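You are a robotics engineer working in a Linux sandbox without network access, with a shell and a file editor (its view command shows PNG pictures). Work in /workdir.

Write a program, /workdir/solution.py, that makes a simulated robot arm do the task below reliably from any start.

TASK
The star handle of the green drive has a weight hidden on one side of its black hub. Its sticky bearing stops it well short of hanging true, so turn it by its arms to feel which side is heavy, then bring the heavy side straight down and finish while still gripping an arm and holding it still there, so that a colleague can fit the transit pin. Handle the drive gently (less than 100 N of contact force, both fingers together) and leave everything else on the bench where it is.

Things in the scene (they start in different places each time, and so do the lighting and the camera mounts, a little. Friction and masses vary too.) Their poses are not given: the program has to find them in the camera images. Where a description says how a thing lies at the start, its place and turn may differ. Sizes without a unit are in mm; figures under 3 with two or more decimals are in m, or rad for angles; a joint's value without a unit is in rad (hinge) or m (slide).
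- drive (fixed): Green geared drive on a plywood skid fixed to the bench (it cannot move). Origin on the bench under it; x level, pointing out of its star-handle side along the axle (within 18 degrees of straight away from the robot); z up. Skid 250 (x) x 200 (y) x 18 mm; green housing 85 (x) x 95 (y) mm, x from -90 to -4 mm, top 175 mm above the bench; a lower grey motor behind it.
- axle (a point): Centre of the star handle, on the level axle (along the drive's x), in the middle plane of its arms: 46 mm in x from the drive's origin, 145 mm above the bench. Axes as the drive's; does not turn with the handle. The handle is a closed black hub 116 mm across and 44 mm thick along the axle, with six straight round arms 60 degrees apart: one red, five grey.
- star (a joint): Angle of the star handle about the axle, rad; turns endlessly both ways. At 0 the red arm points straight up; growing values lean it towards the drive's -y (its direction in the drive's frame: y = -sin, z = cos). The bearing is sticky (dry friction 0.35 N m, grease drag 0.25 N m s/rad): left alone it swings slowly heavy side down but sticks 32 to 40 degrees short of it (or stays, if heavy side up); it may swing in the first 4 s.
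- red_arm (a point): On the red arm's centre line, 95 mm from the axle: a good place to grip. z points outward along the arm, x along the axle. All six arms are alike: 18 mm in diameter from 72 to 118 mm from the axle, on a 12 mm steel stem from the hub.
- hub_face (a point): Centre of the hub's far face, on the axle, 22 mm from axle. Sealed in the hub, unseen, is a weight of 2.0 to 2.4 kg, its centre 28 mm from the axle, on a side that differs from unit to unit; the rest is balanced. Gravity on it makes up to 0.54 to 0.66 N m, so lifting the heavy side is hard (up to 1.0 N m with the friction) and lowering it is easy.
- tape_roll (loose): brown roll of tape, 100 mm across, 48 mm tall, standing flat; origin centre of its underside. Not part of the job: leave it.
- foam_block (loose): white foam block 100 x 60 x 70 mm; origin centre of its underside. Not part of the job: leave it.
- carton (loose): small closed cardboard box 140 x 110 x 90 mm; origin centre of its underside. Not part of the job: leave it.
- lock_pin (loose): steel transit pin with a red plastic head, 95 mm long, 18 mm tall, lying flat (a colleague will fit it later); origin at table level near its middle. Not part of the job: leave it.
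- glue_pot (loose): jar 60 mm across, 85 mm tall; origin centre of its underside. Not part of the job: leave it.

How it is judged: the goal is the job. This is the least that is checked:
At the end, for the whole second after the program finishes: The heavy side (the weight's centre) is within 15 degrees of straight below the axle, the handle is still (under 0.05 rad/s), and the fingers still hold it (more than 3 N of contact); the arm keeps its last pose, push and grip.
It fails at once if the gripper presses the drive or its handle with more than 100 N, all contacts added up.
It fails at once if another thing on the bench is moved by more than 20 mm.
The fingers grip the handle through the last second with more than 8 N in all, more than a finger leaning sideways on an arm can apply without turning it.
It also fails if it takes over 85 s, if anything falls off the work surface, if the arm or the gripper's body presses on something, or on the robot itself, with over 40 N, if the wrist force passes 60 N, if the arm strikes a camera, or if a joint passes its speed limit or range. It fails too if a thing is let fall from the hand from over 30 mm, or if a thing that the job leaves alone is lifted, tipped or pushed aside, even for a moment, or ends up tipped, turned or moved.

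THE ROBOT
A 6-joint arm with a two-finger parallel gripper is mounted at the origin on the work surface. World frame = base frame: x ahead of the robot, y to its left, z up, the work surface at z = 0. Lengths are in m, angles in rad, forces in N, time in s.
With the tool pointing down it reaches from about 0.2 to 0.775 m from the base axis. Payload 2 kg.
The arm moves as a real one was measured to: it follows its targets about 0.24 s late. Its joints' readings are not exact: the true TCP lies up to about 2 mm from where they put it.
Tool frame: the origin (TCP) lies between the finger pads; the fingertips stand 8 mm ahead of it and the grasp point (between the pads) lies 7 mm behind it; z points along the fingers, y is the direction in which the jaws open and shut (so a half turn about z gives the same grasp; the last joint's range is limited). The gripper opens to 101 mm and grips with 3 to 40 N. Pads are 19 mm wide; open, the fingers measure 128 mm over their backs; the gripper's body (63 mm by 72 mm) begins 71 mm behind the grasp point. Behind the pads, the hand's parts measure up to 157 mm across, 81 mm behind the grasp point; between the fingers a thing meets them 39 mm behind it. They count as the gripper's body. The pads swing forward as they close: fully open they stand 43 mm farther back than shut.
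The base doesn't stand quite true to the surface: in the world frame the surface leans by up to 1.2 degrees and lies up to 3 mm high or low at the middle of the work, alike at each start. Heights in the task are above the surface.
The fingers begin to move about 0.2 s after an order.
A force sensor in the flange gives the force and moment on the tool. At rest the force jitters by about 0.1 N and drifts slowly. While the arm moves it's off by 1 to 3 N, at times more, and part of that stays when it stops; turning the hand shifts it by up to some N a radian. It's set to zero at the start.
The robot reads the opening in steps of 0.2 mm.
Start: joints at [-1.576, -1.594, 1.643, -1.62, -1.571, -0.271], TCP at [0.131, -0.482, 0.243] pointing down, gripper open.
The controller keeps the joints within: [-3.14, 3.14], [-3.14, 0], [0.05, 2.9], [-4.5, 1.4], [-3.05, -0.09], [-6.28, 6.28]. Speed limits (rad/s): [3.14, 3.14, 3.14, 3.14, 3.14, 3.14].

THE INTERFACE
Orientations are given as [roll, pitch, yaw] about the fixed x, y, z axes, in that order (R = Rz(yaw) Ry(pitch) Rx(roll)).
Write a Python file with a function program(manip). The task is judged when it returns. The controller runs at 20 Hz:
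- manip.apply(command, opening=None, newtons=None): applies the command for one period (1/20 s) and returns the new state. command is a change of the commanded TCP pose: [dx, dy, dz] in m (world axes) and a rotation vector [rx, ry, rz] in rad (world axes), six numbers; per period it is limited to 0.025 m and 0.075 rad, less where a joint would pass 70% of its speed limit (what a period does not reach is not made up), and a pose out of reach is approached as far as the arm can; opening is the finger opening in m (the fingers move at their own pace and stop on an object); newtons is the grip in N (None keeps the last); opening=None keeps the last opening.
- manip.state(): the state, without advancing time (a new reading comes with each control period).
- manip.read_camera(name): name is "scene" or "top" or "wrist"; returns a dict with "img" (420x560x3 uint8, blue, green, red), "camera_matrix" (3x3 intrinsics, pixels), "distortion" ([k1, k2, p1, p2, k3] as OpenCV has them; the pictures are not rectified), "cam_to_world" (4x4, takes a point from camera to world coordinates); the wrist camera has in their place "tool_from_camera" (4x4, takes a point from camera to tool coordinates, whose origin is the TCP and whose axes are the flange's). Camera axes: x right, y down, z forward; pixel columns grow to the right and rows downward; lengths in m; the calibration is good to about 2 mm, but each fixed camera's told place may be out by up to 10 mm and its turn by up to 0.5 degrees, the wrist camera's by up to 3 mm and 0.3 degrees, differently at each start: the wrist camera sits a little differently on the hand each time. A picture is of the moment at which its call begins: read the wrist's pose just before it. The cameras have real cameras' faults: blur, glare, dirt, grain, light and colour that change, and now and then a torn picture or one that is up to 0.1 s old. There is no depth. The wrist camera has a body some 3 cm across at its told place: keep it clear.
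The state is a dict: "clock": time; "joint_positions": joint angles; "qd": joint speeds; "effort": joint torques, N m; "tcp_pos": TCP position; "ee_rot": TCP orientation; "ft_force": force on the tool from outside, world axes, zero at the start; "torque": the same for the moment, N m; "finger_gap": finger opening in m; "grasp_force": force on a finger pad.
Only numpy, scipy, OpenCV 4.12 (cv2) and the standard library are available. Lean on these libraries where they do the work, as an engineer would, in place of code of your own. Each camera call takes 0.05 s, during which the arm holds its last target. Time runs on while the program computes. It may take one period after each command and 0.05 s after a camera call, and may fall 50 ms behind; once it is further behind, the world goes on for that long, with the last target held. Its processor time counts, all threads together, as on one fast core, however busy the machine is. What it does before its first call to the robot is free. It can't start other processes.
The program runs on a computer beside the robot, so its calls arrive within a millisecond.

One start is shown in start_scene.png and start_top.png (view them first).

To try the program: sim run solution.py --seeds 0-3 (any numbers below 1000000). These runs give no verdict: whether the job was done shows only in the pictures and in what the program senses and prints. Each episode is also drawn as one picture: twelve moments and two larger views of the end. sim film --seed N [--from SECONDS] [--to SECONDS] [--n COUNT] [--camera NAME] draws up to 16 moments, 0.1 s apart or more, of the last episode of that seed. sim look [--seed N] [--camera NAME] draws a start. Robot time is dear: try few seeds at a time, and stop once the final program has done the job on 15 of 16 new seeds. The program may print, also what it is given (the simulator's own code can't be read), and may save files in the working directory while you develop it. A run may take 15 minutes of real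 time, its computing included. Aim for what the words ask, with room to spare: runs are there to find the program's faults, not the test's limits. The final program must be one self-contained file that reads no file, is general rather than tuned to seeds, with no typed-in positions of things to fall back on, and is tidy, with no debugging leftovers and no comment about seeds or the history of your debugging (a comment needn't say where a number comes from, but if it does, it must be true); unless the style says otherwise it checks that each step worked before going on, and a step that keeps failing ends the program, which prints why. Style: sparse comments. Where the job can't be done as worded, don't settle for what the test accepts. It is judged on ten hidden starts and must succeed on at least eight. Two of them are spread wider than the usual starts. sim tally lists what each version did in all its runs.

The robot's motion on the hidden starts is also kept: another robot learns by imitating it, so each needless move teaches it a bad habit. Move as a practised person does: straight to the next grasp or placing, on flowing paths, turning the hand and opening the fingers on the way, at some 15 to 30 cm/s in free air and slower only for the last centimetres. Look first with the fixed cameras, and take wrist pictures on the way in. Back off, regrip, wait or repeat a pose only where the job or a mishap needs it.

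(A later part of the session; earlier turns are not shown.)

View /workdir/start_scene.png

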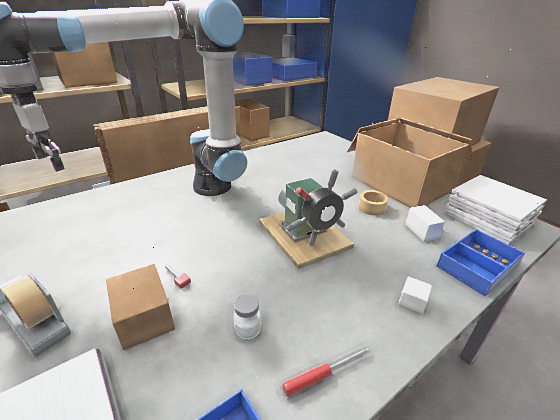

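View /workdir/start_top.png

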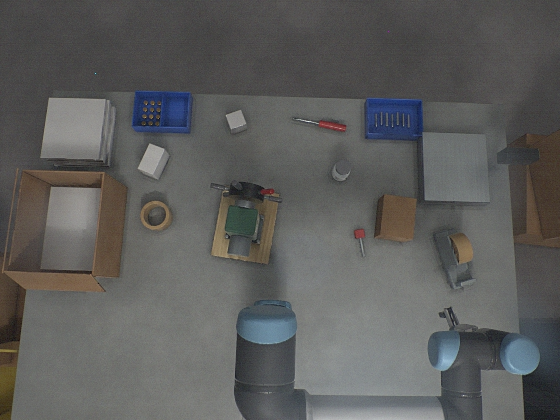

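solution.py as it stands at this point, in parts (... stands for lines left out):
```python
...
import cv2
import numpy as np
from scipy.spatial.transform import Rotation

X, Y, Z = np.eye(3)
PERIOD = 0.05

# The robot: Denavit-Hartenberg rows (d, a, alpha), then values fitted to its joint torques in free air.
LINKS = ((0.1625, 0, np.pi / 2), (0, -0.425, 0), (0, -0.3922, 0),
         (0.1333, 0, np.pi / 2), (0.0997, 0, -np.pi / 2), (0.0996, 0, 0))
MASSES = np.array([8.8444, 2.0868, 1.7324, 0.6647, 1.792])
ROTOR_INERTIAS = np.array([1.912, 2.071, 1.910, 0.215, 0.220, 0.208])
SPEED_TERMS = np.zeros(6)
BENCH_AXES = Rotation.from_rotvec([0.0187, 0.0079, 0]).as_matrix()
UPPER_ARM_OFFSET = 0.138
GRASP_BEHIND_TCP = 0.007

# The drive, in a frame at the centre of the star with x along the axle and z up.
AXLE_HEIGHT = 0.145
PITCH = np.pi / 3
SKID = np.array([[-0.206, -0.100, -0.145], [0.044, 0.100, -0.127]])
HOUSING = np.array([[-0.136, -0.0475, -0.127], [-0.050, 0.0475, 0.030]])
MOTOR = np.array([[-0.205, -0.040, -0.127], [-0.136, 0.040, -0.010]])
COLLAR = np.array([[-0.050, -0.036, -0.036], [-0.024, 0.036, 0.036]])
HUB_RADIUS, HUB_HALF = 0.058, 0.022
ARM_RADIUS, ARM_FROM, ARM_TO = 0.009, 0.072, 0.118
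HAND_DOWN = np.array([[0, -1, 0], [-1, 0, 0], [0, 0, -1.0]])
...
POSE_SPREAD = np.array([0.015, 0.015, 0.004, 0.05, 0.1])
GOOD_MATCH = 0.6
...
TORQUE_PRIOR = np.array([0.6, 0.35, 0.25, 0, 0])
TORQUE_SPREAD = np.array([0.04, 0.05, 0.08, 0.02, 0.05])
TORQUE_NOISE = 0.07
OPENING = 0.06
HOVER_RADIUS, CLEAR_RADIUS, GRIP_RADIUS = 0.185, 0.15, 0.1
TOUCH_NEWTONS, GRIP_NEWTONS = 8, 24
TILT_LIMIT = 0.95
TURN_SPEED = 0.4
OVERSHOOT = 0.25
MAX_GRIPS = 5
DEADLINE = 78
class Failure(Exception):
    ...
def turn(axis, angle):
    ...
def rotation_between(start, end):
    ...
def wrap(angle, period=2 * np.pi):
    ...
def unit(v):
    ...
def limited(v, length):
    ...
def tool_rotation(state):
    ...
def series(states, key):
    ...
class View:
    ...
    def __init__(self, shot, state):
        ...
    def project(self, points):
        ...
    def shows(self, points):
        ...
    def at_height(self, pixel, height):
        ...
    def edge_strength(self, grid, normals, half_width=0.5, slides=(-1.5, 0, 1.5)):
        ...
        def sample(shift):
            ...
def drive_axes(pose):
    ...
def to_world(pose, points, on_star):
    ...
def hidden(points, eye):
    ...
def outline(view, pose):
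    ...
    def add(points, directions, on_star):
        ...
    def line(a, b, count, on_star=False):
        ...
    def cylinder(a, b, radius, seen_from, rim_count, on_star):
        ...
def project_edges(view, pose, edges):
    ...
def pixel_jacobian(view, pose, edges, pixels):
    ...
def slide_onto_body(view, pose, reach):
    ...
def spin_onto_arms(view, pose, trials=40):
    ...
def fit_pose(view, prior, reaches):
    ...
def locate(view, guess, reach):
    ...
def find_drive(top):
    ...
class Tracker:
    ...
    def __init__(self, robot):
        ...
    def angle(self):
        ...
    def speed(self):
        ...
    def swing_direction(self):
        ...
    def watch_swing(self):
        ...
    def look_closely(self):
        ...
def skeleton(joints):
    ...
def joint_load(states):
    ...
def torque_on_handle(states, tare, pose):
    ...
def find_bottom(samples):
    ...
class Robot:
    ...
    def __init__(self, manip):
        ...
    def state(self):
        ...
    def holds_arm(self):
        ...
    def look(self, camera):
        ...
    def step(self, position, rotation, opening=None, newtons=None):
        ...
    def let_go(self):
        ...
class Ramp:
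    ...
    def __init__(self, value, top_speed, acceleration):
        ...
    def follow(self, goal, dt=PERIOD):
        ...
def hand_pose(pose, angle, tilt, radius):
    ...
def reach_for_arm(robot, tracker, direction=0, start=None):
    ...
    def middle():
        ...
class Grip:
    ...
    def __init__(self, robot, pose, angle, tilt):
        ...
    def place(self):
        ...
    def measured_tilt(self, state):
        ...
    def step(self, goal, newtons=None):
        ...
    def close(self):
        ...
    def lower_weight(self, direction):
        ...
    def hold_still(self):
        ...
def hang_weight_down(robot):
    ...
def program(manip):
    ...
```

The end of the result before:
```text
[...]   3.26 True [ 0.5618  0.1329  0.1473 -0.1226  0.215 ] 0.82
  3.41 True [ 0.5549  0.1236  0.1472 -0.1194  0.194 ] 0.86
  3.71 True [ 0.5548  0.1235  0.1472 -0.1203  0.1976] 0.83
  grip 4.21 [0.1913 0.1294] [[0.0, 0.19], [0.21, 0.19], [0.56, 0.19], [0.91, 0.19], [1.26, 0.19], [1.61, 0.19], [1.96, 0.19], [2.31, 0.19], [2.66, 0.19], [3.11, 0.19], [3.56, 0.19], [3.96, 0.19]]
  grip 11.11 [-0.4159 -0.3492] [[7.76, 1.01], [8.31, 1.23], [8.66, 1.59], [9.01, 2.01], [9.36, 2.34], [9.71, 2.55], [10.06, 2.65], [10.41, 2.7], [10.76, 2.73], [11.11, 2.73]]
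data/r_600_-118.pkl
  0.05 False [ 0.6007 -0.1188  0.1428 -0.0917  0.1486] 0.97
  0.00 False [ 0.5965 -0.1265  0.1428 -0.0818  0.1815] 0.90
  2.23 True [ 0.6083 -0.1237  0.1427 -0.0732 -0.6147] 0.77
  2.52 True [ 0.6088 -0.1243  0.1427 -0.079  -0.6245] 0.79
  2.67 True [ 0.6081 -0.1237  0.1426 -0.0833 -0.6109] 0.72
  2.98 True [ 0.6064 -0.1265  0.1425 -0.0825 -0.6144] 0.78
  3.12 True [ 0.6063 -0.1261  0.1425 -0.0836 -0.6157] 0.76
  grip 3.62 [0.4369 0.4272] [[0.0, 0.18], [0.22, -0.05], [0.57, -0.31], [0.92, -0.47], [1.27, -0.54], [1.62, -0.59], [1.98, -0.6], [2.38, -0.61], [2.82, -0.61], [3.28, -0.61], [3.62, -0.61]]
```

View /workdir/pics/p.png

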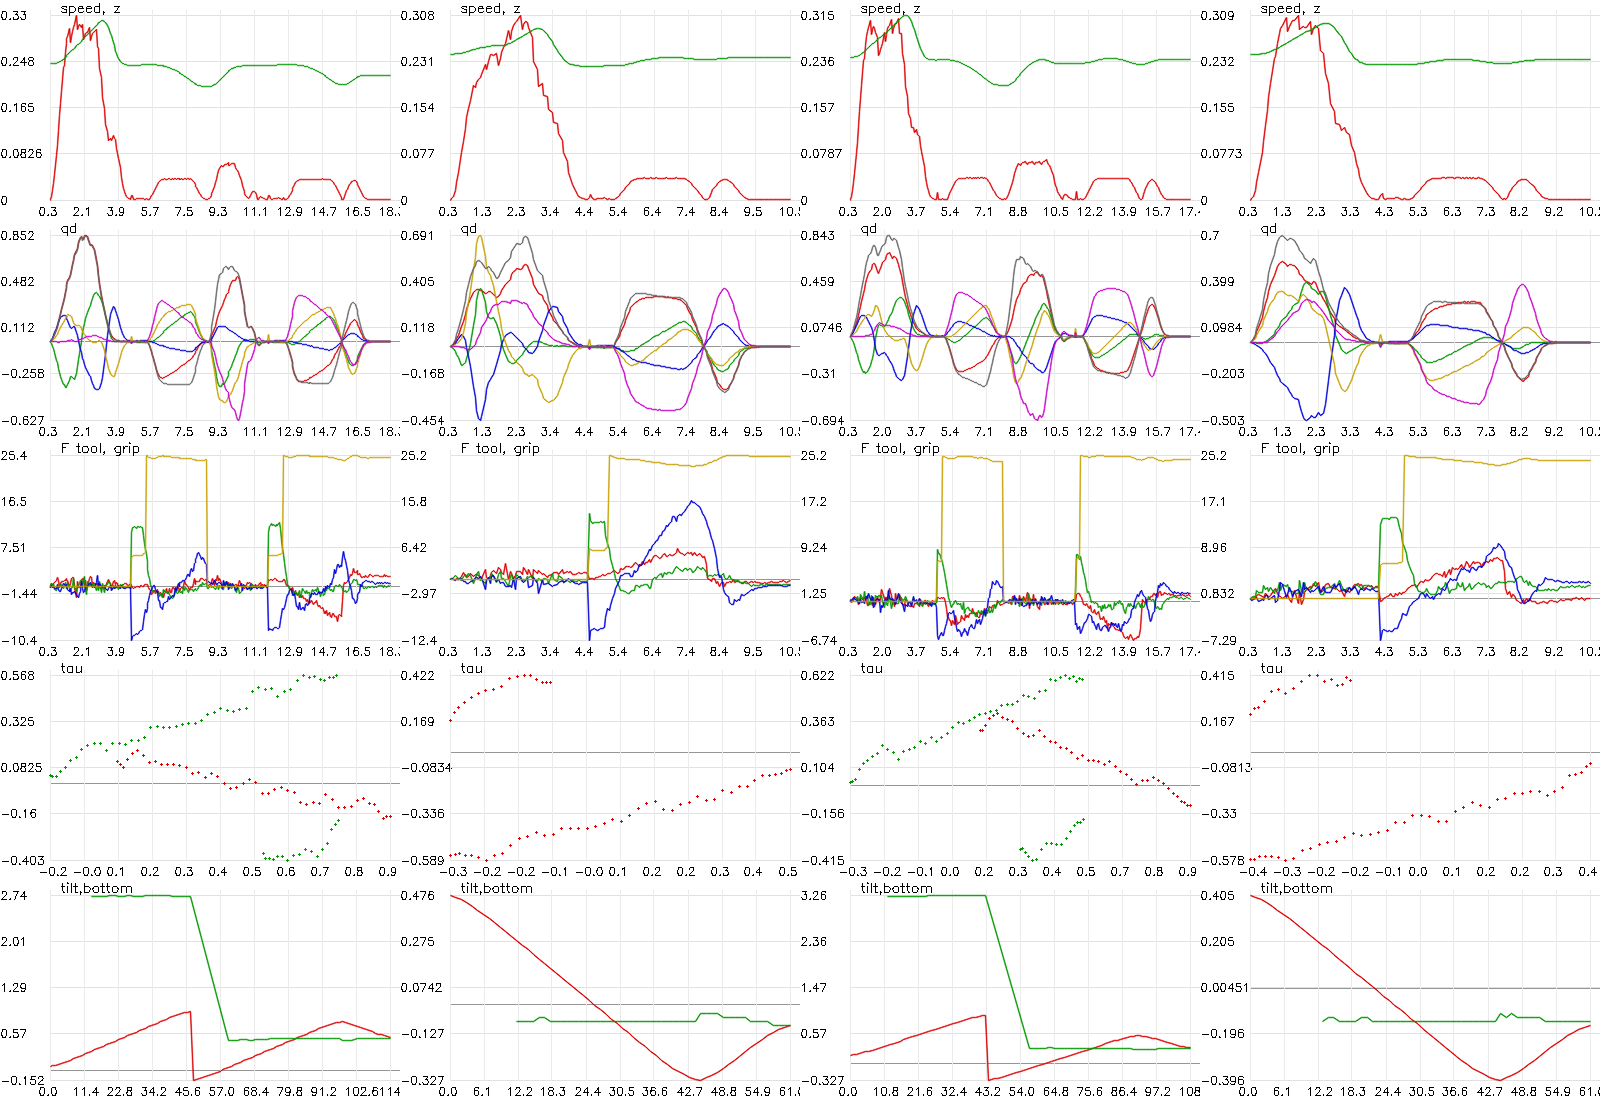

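```bash
cd /workdir; python3 - <<'E'
s=open('solution.py').read()
def rep(a,b):
    global s
    assert s.count(a)==1,a
    s=s.replace(a,b)
rep("            direction, swing_to_come = -direction, 0.0\n","            direction, swing_to_come = -direction, 0.0\n            tracker.close_fits.clear()\n")
rep("STICK_ANGLE, 0)\n","STICK_ANGLE, 0)\n            tracker.pose[:3] += grip.give[0] * grip.axes[:, 0]\n")
rep("# The robot: Denavit-Hartenberg rows (d, a, alpha), then values fitted to its joint torques in free air.\n","# The robot. LINKS holds its Denavit-Hartenberg rows (d, a, alpha).\n")
a=s.index("MASSES ="); b=s.index("UPPER_ARM_OFFSET ="); blk=s[a:b]; s=s[:a]+s[b:]
rep("MAX_STRETCH = 0.775\n","MAX_STRETCH = 0.775\n\n# Fitted to the robot's joint torques in free air.\n"+blk)
open('solution.py','w').write(s)
E
sed -n '1,55p;/^def reach_for_arm/,$p' solution.py; awk 'length>120' solution.py; sim run solution.py --seeds 200-207
```

```text
"""Turns the drive's star handle heavy side down and holds it there.

The jaws close along the axle, so the arms can swing through them while they are open.
The handle's torque is felt in the joint torques, as the wrist force drifts when the hand tilts.
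"""
import cv2
import numpy as np
from scipy.spatial.transform import Rotation

X, Y, Z = np.eye(3)
PERIOD = 0.05

# The robot. LINKS holds its Denavit-Hartenberg rows (d, a, alpha).
LINKS = ((0.1625, 0, np.pi / 2), (0, -0.425, 0), (0, -0.3922, 0),
         (0.1333, 0, np.pi / 2), (0.0997, 0, -np.pi / 2), (0.0996, 0, 0))
UPPER_ARM_OFFSET = 0.138
TOOL_LENGTH = 0.225
GRASP_BEHIND_TCP = 0.007
MAX_STRETCH = 0.775

# Fitted to the robot's joint torques in free air.
MASSES = np.array([8.398, 2.529, 1.511, 0.656, 1.802])
ROTOR_INERTIAS = np.array([1.925, 2.043, 1.898, 0.218, 0.226, 0.208])
SPEED_TERMS = np.array([-0.153, -0.035, -0.111, -0.024, -0.02, -0.016])
BENCH_AXES = Rotation.from_rotvec([0.0188, 0.0080, 0]).as_matrix()

# The drive, in a frame at the centre of the star with x along the axle and z up.
AXLE_HEIGHT = 0.145
PITCH = np.pi / 3
SKID = np.array([[-0.206, -0.100, -0.145], [0.044, 0.100, -0.127]])
HOUSING = np.array([[-0.136, -0.0475, -0.127], [-0.050, 0.0475, 0.030]])
MOTOR = np.array([[-0.205, -0.040, -0.127], [-0.136, 0.040, -0.010]])
COLLAR = np.array([[-0.050, -0.036, -0.036], [-0.024, 0.036, 0.036]])
HUB_RADIUS, HUB_HALF = 0.058, 0.022
ARM_RADIUS, ARM_FROM, ARM_TO = 0.009, 0.072, 0.118
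HOUSING_FILLET, RIM_FILLET = 0.008, 0.004
HAND_DOWN = np.array([[0, -1, 0], [-1, 0, 0], [0, 0, -1.0]])

# A drive pose is [x, y, z of the star's centre, yaw, angle of one arm].
POSE_SPREAD = np.array([0.015, 0.015, 0.001, 0.05, 0.1])
GOOD_MATCH = 0.6

# Torque terms: weight, dry friction, drag, and the measurement's offset and drift with angle.
TORQUE_PRIOR = np.array([0.6, 0.35, 0.25, 0, 0])
TORQUE_SPREAD = np.array([0.04, 0.05, 0.08, 0.02, 0.05])
TORQUE_NOISE = 0.07

OPENING = 0.05
HOVER_RADIUS, CLEAR_RADIUS, GRIP_RADIUS = 0.185, 0.15, 0.1
TOUCH_NEWTONS, GRIP_NEWTONS = 8, 24
TILT_RANGE = (-0.68, 0.95)  # the wrist camera nears the forearm at one end, the bench at the other
TURN_SPEED = 0.4
OVERSHOOT = 0.28
NEAR_ENOUGH = np.radians(4)
STICK_ANGLE = np.radians(36)
def reach_for_arm(robot, tracker, limits, direction, start, swing_to_come):
    """Brings the open jaws round an arm at rest, from afar or from start, an (angle, tilt) on the star.

    Picks the arm that leaves room to turn in the given direction. Returns its angle and the hand's tilt.
    """
    def middle():
        return np.mean(limits) / 2 - 0.35 * (direction or tracker.swing_direction)

    pose = tracker.pose.copy()
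    angle, tilt = (Ramp(value, 0.7, 1.5) for value in start or (max(middle(), 0), middle()))
    radius = Ramp(GRIP_RADIUS if start else HOVER_RADIUS, 0.12, 0.3)
    position, rotation = hand_pose(pose, angle.value, tilt.value, radius.value)
    offset, twist = robot.position - position, rotation_between(rotation, robot.rotation)
    distance = np.linalg.norm(offset) + 1e-6
    way_left = Ramp(distance, 0.3, 0.45)
    arm = middle() + wrap(start[0] + swing_to_come - middle(), PITCH) if start else None
    dt = PERIOD

    for count in range(260):
        if tracker.speed < 0.15 and count > 18:
            wanted = middle() if arm is None or abs(arm - middle()) > 0.7 else arm
            arm = wanted + wrap(tracker.angle - wanted, PITCH)
        goal = middle() if arm is None else arm
        goal_tilt = np.clip((goal + middle()) / 2, limits[0] + 0.15, limits[1] - 0.25)
        goal_angle = goal if way_left.value < 0.12 else max(goal, 0)  # far arms are reached over the top
        goal_radius = HOVER_RADIUS if way_left.value > 0.05 else CLEAR_RADIUS
        if tracker.confirmed and way_left.value < 0.02:
            goal_radius = GRIP_RADIUS

        look = None
        if count % 6 == 5:
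            look = tracker.watch_swing
        elif count % 2 and way_left.value < 0.08 and (len(tracker.close_fits) < 5 or not tracker.confirmed):
            look = tracker.look_closely
        # The period a picture takes is made up half before it and half after.
        pause = PERIOD / 2 if look else 0
        dt += pause
        pose += 0.35 * (tracker.pose - pose)
        position, rotation = hand_pose(pose, angle.follow(goal_angle, dt), tilt.follow(goal_tilt, dt),
                                       radius.follow(goal_radius, dt))
        share = way_left.follow(0, dt) / distance
        robot.step(position + share * offset, turn(twist, share) @ rotation, OPENING, TOUCH_NEWTONS)
        dt = PERIOD + pause
        if np.linalg.norm(robot.state["ft_force"]) > 20:
            raise Failure("the hand met something on its way to the handle")
        if look:
            look()

        miss = robot.state["tcp_pos"] - hand_pose(tracker.pose, goal, goal_tilt, GRIP_RADIUS)[0]
        if arm is not None and tracker.speed < 0.05 and np.linalg.norm(miss) < 0.003:
            return goal, goal_tilt
    raise Failure("the handle is not seen at rest" if tracker.confirmed
                  else "the wrist camera does not show the drive")


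class Grip:
    """A hold on one arm. The hand turns with the handle and yields in the directions the handle cannot."""

    def __init__(self, robot, pose, angle, tilt):
        self.robot, self.pose = robot, pose
        self.axes = drive_axes(pose)
        self.slant = angle - tilt
        self.tilt = Ramp(tilt, TURN_SPEED, 0.8)
        self.give = np.zeros(3)
        for _ in range(5):  # the fingers are not yet touching
            robot.step(*hand_pose(pose, angle, tilt, GRIP_RADIUS), 0, TOUCH_NEWTONS)
        self.force_tare = series(robot.states[-5:], "ft_force").mean(0)

    @property
    def place(self):
        return self.tilt.value + self.slant, self.tilt.value

    def measured_tilt(self, state):
        _, y, z = -tool_rotation(state)[:, 2] @ self.axes
        return np.arctan2(-y, z)

    def step(self, goal, newtons=None):
        """One period towards the goal tilt. Returns the force along the axle, across the arm and along it."""
        self.tilt.follow(goal)
        arm_axes = self.axes @ turn(X, self.place[0])
        position, rotation = hand_pose(self.pose, *self.place, GRIP_RADIUS)
        self.robot.step(position + arm_axes @ self.give, rotation, None, newtons)
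        force = (self.robot.state["ft_force"] - self.force_tare) @ arm_axes
        self.give = limited(self.give + PERIOD * force * [2.8e-4, 0, 1.2e-4], 0.012)
        if np.linalg.norm(force) > 42:
            self.robot.let_go()
            raise Failure("the handle resists too much")
        return force

    def close(self):
        """Centres the jaws on the arm with a light touch, then grips it."""
        for _ in range(70):
            force = self.step(self.tilt.value)
            if self.robot.holds_arm and abs(force[0]) < 8:
                self.step(self.tilt.value, GRIP_NEWTONS)
                return True
            if self.robot.state["finger_gap"] < ARM_RADIUS:
                break
        return False

    def lower_weight(self, direction, limits):
        """Turns a little past the bottom and back to it, so that friction is felt both ways and cancels.

        If the bottom is out of reach, turns as near to it as the hand can tilt.
        Returns the turn still to go, or None if the grip or the feel failed.
        """
        samples, bottom, outward = [], None, True
        goal, centre = limits[int(direction > 0)], np.mean(limits)
        for count in range(400):
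            self.step(goal)
            if not self.robot.holds_arm:
                return None
            states = self.robot.states[-5:]
            first, tilt, last = (self.measured_tilt(state) for state in states[::2])
            speed = (last - first) / (states[-1]["clock"] - states[0]["clock"])
            if abs(speed) > 0.15:
                samples.append((tilt, speed, power_to_handle(states) / speed))
                bottom = find_bottom(samples, centre)
            # With the bottom about as far one way as the other, the goal stays as it is.
            if bottom is not None and abs(bottom - centre) < np.pi - 0.07:
                if outward and limits[0] < bottom < limits[1]:
                    goal = np.clip(bottom + direction * OVERSHOOT, *limits)
                    outward = direction * (goal - self.tilt.value) > 0.02
                elif -0.015 < direction * (bottom - self.tilt.stopping_point) < 0.9 * NEAR_ENOUGH:
                    goal = self.tilt.value
                else:
                    goal = np.clip(bottom, *limits)
            stopped = abs(self.tilt.speed) < 0.02 and abs(speed) < 0.1
            if count > 10 and stopped and abs(goal - self.tilt.value) < 0.002:
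                return None if bottom is None else wrap(bottom - self.tilt.value)
        return None

    def hold_still(self):
        """Waits for the hand to come to rest. Returns whether it did, with the arm firmly gripped."""
        for _ in range(40):
            self.step(self.tilt.value)
            if np.ptp([self.measured_tilt(state) for state in self.robot.states[-5:]]) < 0.001:
                return self.robot.holds_arm and self.robot.state["grasp_force"] > GRIP_NEWTONS / 2
        return False


def hang_weight_down(robot):
    tracker = Tracker(robot)
    limits = tilt_limits(tracker.pose)
    direction, place, swing_to_come = 0, None, 0.0
    for _ in range(MAX_GRIPS):
        if place:
            robot.let_go()
        angle, tilt = reach_for_arm(robot, tracker, limits, direction, place, swing_to_come)
        grip = Grip(robot, tracker.pose, angle, tilt)
        direction = direction or tracker.swing_direction or (1 if tilt < np.mean(limits) else -1)
        to_go = grip.lower_weight(direction, limits) if grip.close() else None
        turned = np.degrees(grip.tilt.value - tilt)
        if to_go is None:
            print("No firm hold or no clear feel of the weight: gripping again.")
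            direction, swing_to_come = -direction, 0.0
            tracker.close_fits.clear()
        elif abs(to_go) < NEAR_ENOUGH and grip.hold_still():
            print(f"Turned {turned:.0f} degrees: the heavy side is down and held.")
            return
        else:
            print(f"Turned {turned:.0f} degrees, {np.degrees(to_go):.0f} to go: changing arms.")
            direction = np.sign(to_go)
            swing_to_come = direction * max(abs(to_go) - STICK_ANGLE, 0)
            tracker.pose[:3] += grip.give[0] * grip.axes[:, 0]
        place = grip.place
        tracker.swing = [(robot.state["clock"], place[0])]
    raise Failure(f"the heavy side is not down after {MAX_GRIPS} grips")


def program(manip):
    cv2.setNumThreads(1)
    try:
        hang_weight_down(Robot(manip))
    except Failure as failure:
        print(f"Stopped: {failure}.")
seed 200: ran (17.91 s, 0.06 s of it while the program computed)
  peaks (forces smoothed over 0.04 s; joint_speed as a share of its limit): {'wrist_N': 14.58, 'joint_speed': 0.31}
  printed:
    Turned 51 degrees, 112 to go: changing arms.
    Turned 38 degrees: the heavy side is down and held.
seed 201: ran (17.78 s, 0.08 s of it while the program computed)
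  peaks (forces smoothed over 0.04 s; joint_speed as a share of its limit): {'wrist_N': 14.75, 'joint_speed': 0.42}
  printed:
    Turned 60 degrees, 115 to go: changing arms.
    Turned 37 degrees: the heavy side is down and held.
seed 202: ran (19.43 s, 0.08 s of it while the program computed)
  peaks (forces smoothed over 0.04 s; joint_speed as a share of its limit): {'wrist_N': 18.5, 'joint_speed': 0.27}
  printed:
    Turned -35 degrees, -119 to go: changing arms.
    Turned -32 degrees: the heavy side is down and held.
seed 203: ran (10.76 s, 0.11 s of it while the program computed)
  peaks (forces smoothed over 0.04 s; joint_speed as a share of its limit): {'wrist_N': 10.65, 'joint_speed': 0.31}
  printed:
    Turned 38 degrees: the heavy side is down and held.
seed 204: ran (10.87 s, 0.07 s of it while the program computed)
  peaks (forces smoothed over 0.04 s; joint_speed as a share of its limit): {'wrist_N': 14.51, 'joint_speed': 0.38}
  printed:
    Turned -36 degrees: the heavy side is down and held.
seed 205: ran (10.7 s, 0.1 s of it while the program computed)
  peaks (forces smoothed over 0.04 s; joint_speed as a share of its limit): {'wrist_N': 14.77, 'joint_speed': 0.33}
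  printed:
    Turned -35 degrees: the heavy side is down and held.
seed 206: ran (9.86 s, 0.11 s of it while the program computed)
  peaks (forces smoothed over 0.04 s; joint_speed as a share of its limit): {'wrist_N': 14.38, 'joint_speed': 0.27}
  printed:
    Turned -32 degrees: the heavy side is down and held.
seed 207: ran (11.11 s, 0.06 s of it while the program computed)
  peaks (forces smoothed over 0.04 s; joint_speed as a share of its limit): {'wrist_N': 14.63, 'joint_speed': 0.42}
  printed:
    Turned 35 degrees: the heavy side is down and held.
seed 200 drawn, picture: /workdir/pics/film_32_200.png
seed 201 drawn, picture: /workdir/pics/film_32_201.png
seed 202 drawn, picture: /workdir/pics/film_32_202.png
seed 203 drawn, picture: /workdir/pics/film_32_203.png
seed 204 drawn, picture: /workdir/pics/film_32_204.png
seed 205 drawn, picture: /workdir/pics/film_32_205.png
seed 206 drawn, picture: /workdir/pics/film_32_206.png
seed 207 drawn, picture: /workdir/pics/film_32_207.png
8 run
```

```bash
cd /workdir; sim run solution.py --seeds 208-215 | grep -v drawn; python3 - <<'E'
import cv2,glob,numpy as np
ims=[]
for s in range(200,216):
    im=cv2.imread(glob.glob('pics/film_*_%d.png'%s)[0]); a=cv2.resize(im[675:,:600],(300,225)); b=cv2.resize(im[675:,700:1100],(200,225)); ims.append(np.hstack([a,b]))
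cv2.imwrite('pics/m.png',np.vstack([np.hstack(ims[i:i+4]) for i in range(0,16,4)]))
E
sim tally
```

View /workdir/pics/m.png

View /workdir/pics/film_32_202.png

```text
seed 208: ran (10.87 s, 0.12 s of it while the program computed)
  peaks (forces smoothed over 0.04 s; joint_speed as a share of its limit): {'wrist_N': 5.6, 'joint_speed': 0.26}
  printed:
    Turned 36 degrees: the heavy side is down and held.
seed 209: ran (10.32 s, 0.07 s of it while the program computed)
  peaks (forces smoothed over 0.04 s; joint_speed as a share of its limit): {'wrist_N': 15.22, 'joint_speed': 0.45}
  printed:
    Turned 36 degrees: the heavy side is down and held.
seed 210: ran (17.41 s, 0.16 s of it while the program computed)
  peaks (forces smoothed over 0.04 s; joint_speed as a share of its limit): {'wrist_N': 14.48, 'joint_speed': 0.24}
  printed:
    Turned -57 degrees, -115 to go: changing arms.
    Turned -34 degrees: the heavy side is down and held.
seed 211: ran (10.84 s, 0.09 s of it while the program computed)
  peaks (forces smoothed over 0.04 s; joint_speed as a share of its limit): {'wrist_N': 14.3, 'joint_speed': 0.41}
  printed:
    Turned 35 degrees: the heavy side is down and held.
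seed 212: ran (11.37 s, 0.07 s of it while the program computed)
  peaks (forces smoothed over 0.04 s; joint_speed as a share of its limit): {'wrist_N': 22.1, 'joint_speed': 0.28}
  printed:
    Turned -32 degrees: the heavy side is down and held.
seed 213: ran (10.31 s, 0.06 s of it while the program computed)
  peaks (forces smoothed over 0.04 s; joint_speed as a share of its limit): {'wrist_N': 15.75, 'joint_speed': 0.34}
  printed:
    Turned 35 degrees: the heavy side is down and held.
seed 214: ran (10.38 s, 0.08 s of it while the program computed)
  peaks (forces smoothed over 0.04 s; joint_speed as a share of its limit): {'wrist_N': 9.37, 'joint_speed': 0.27}
  printed:
    Turned 34 degrees: the heavy side is down and held.
seed 215: ran (10.96 s, 0.11 s of it while the program computed)
  peaks (forces smoothed over 0.04 s; joint_speed as a share of its limit): {'wrist_N': 14.9, 'joint_speed': 0.23}
  printed:
    Turned -35 degrees: the heavy side is down and held.
8 run
version 1, grab.py: 6 runs, on seeds 0-5; peak wrist force 0 N, highest fall 0 mm, largest shift of a thing to be left alone 0 mm
version 2, exp1.py: 2 runs, on seeds 1-2; peak wrist force 0 N, highest fall 0 mm, largest shift of a thing to be left alone 0 mm
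version 3, exp2.py: 2 runs, on seeds 1,4; peak wrist force 61 N, highest fall 0 mm, largest shift of a thing to be left alone 0 mm
version 4, dev.py: 2 runs, on seeds 1,4; peak wrist force 19 N, highest fall 0 mm, largest shift of a thing to be left alone 0 mm
version 5, dev.py: 4 runs, on seeds 0,2-3,5; peak wrist force 22 N, highest fall 0 mm, largest shift of a thing to be left alone 0 mm
version 6, dev.py: 4 runs, on seeds 10-13; peak wrist force 20 N, highest fall 0 mm, largest shift of a thing to be left alone 0 mm
version 7, dev.py: 4 runs, on seeds 102,116-118; peak wrist force 16 N, highest fall 0 mm, largest shift of a thing to be left alone 0 mm
version 8, solution.py as it stands: 16 runs, on seeds 200-215; peak wrist force 22 N, highest fall 0 mm, largest shift of a thing to be left alone 0 mm
```

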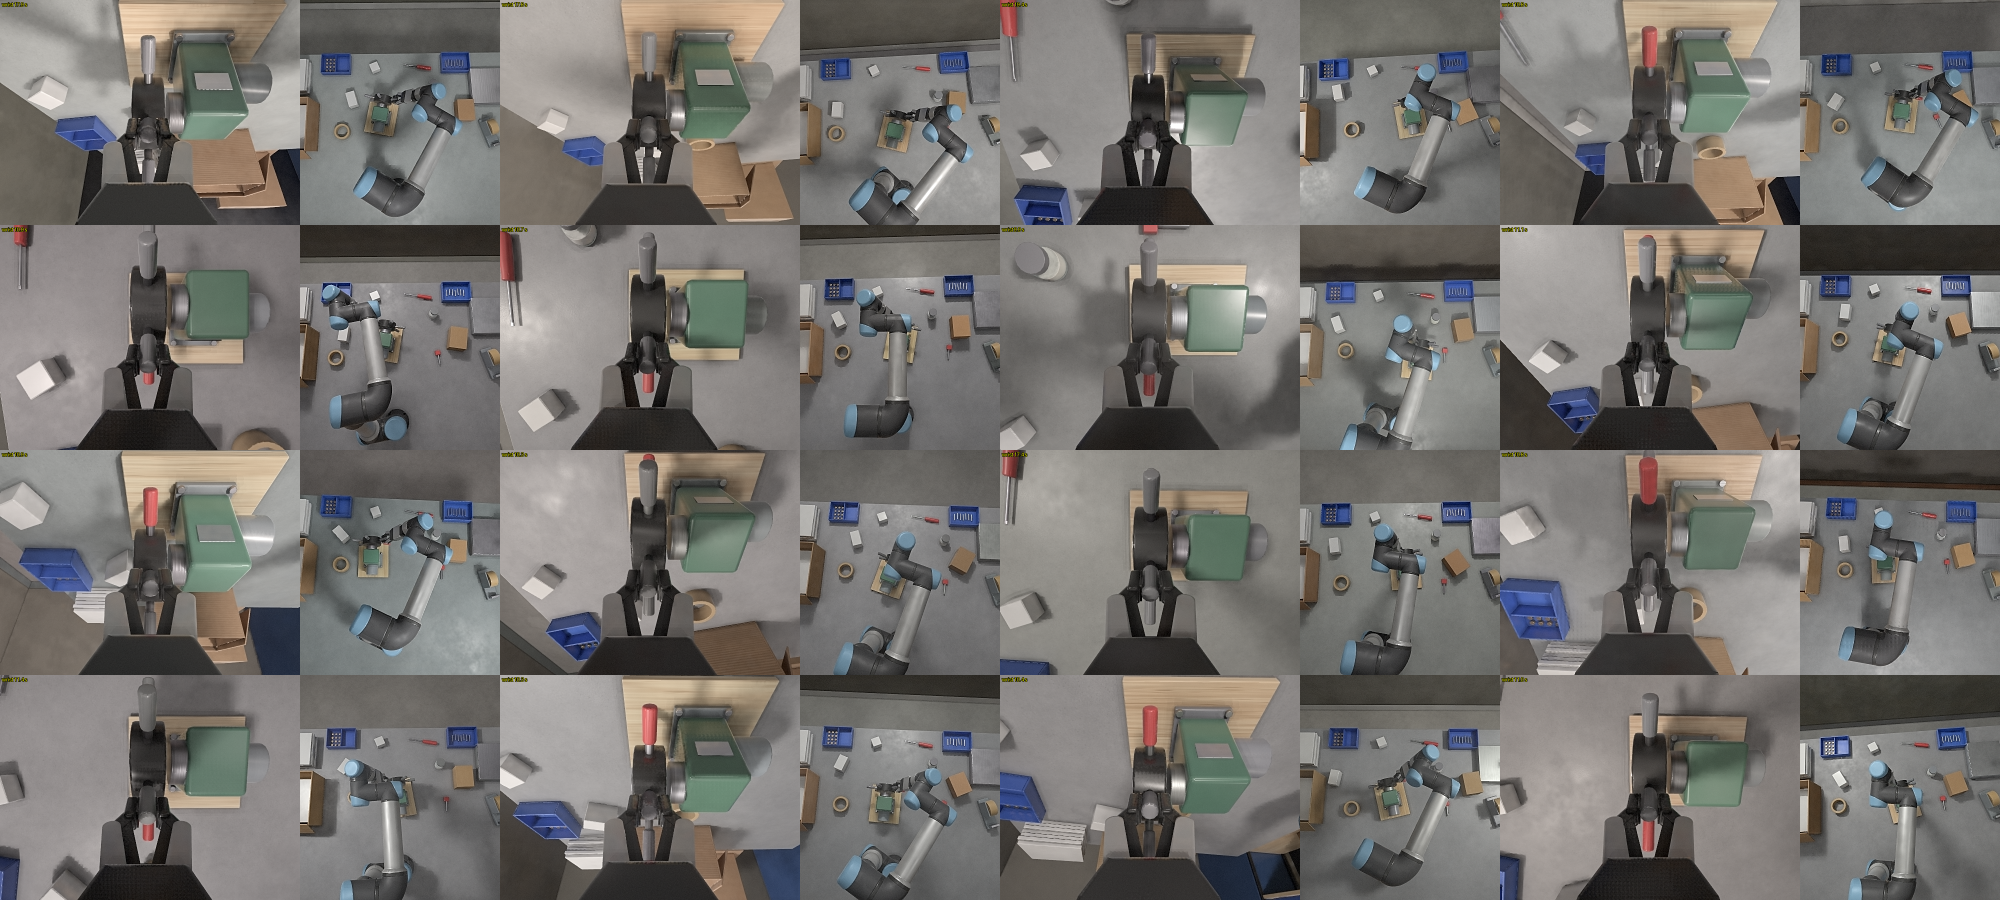

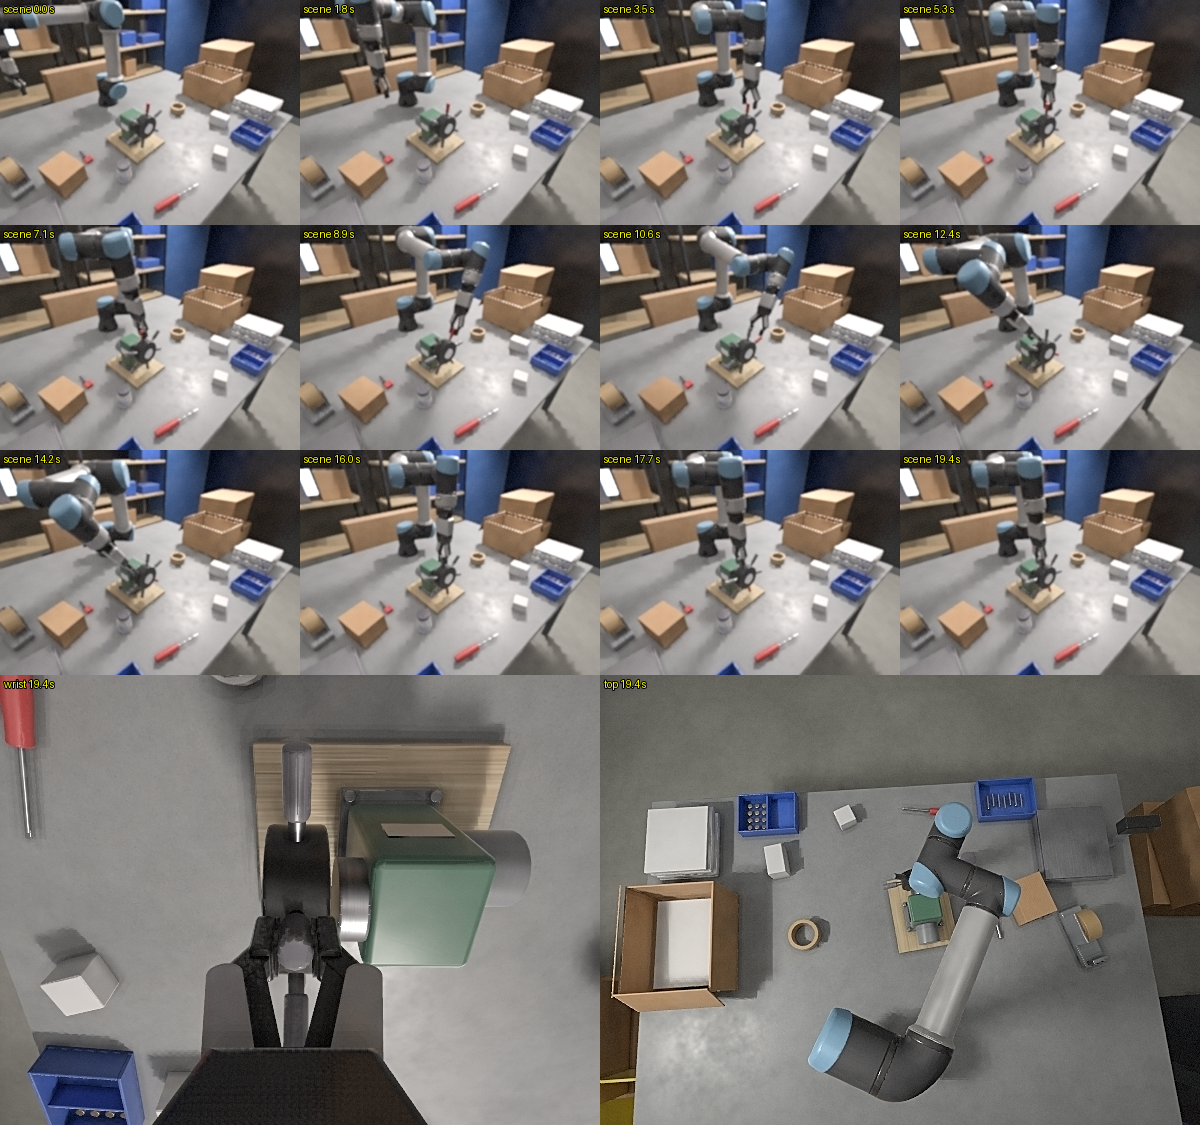

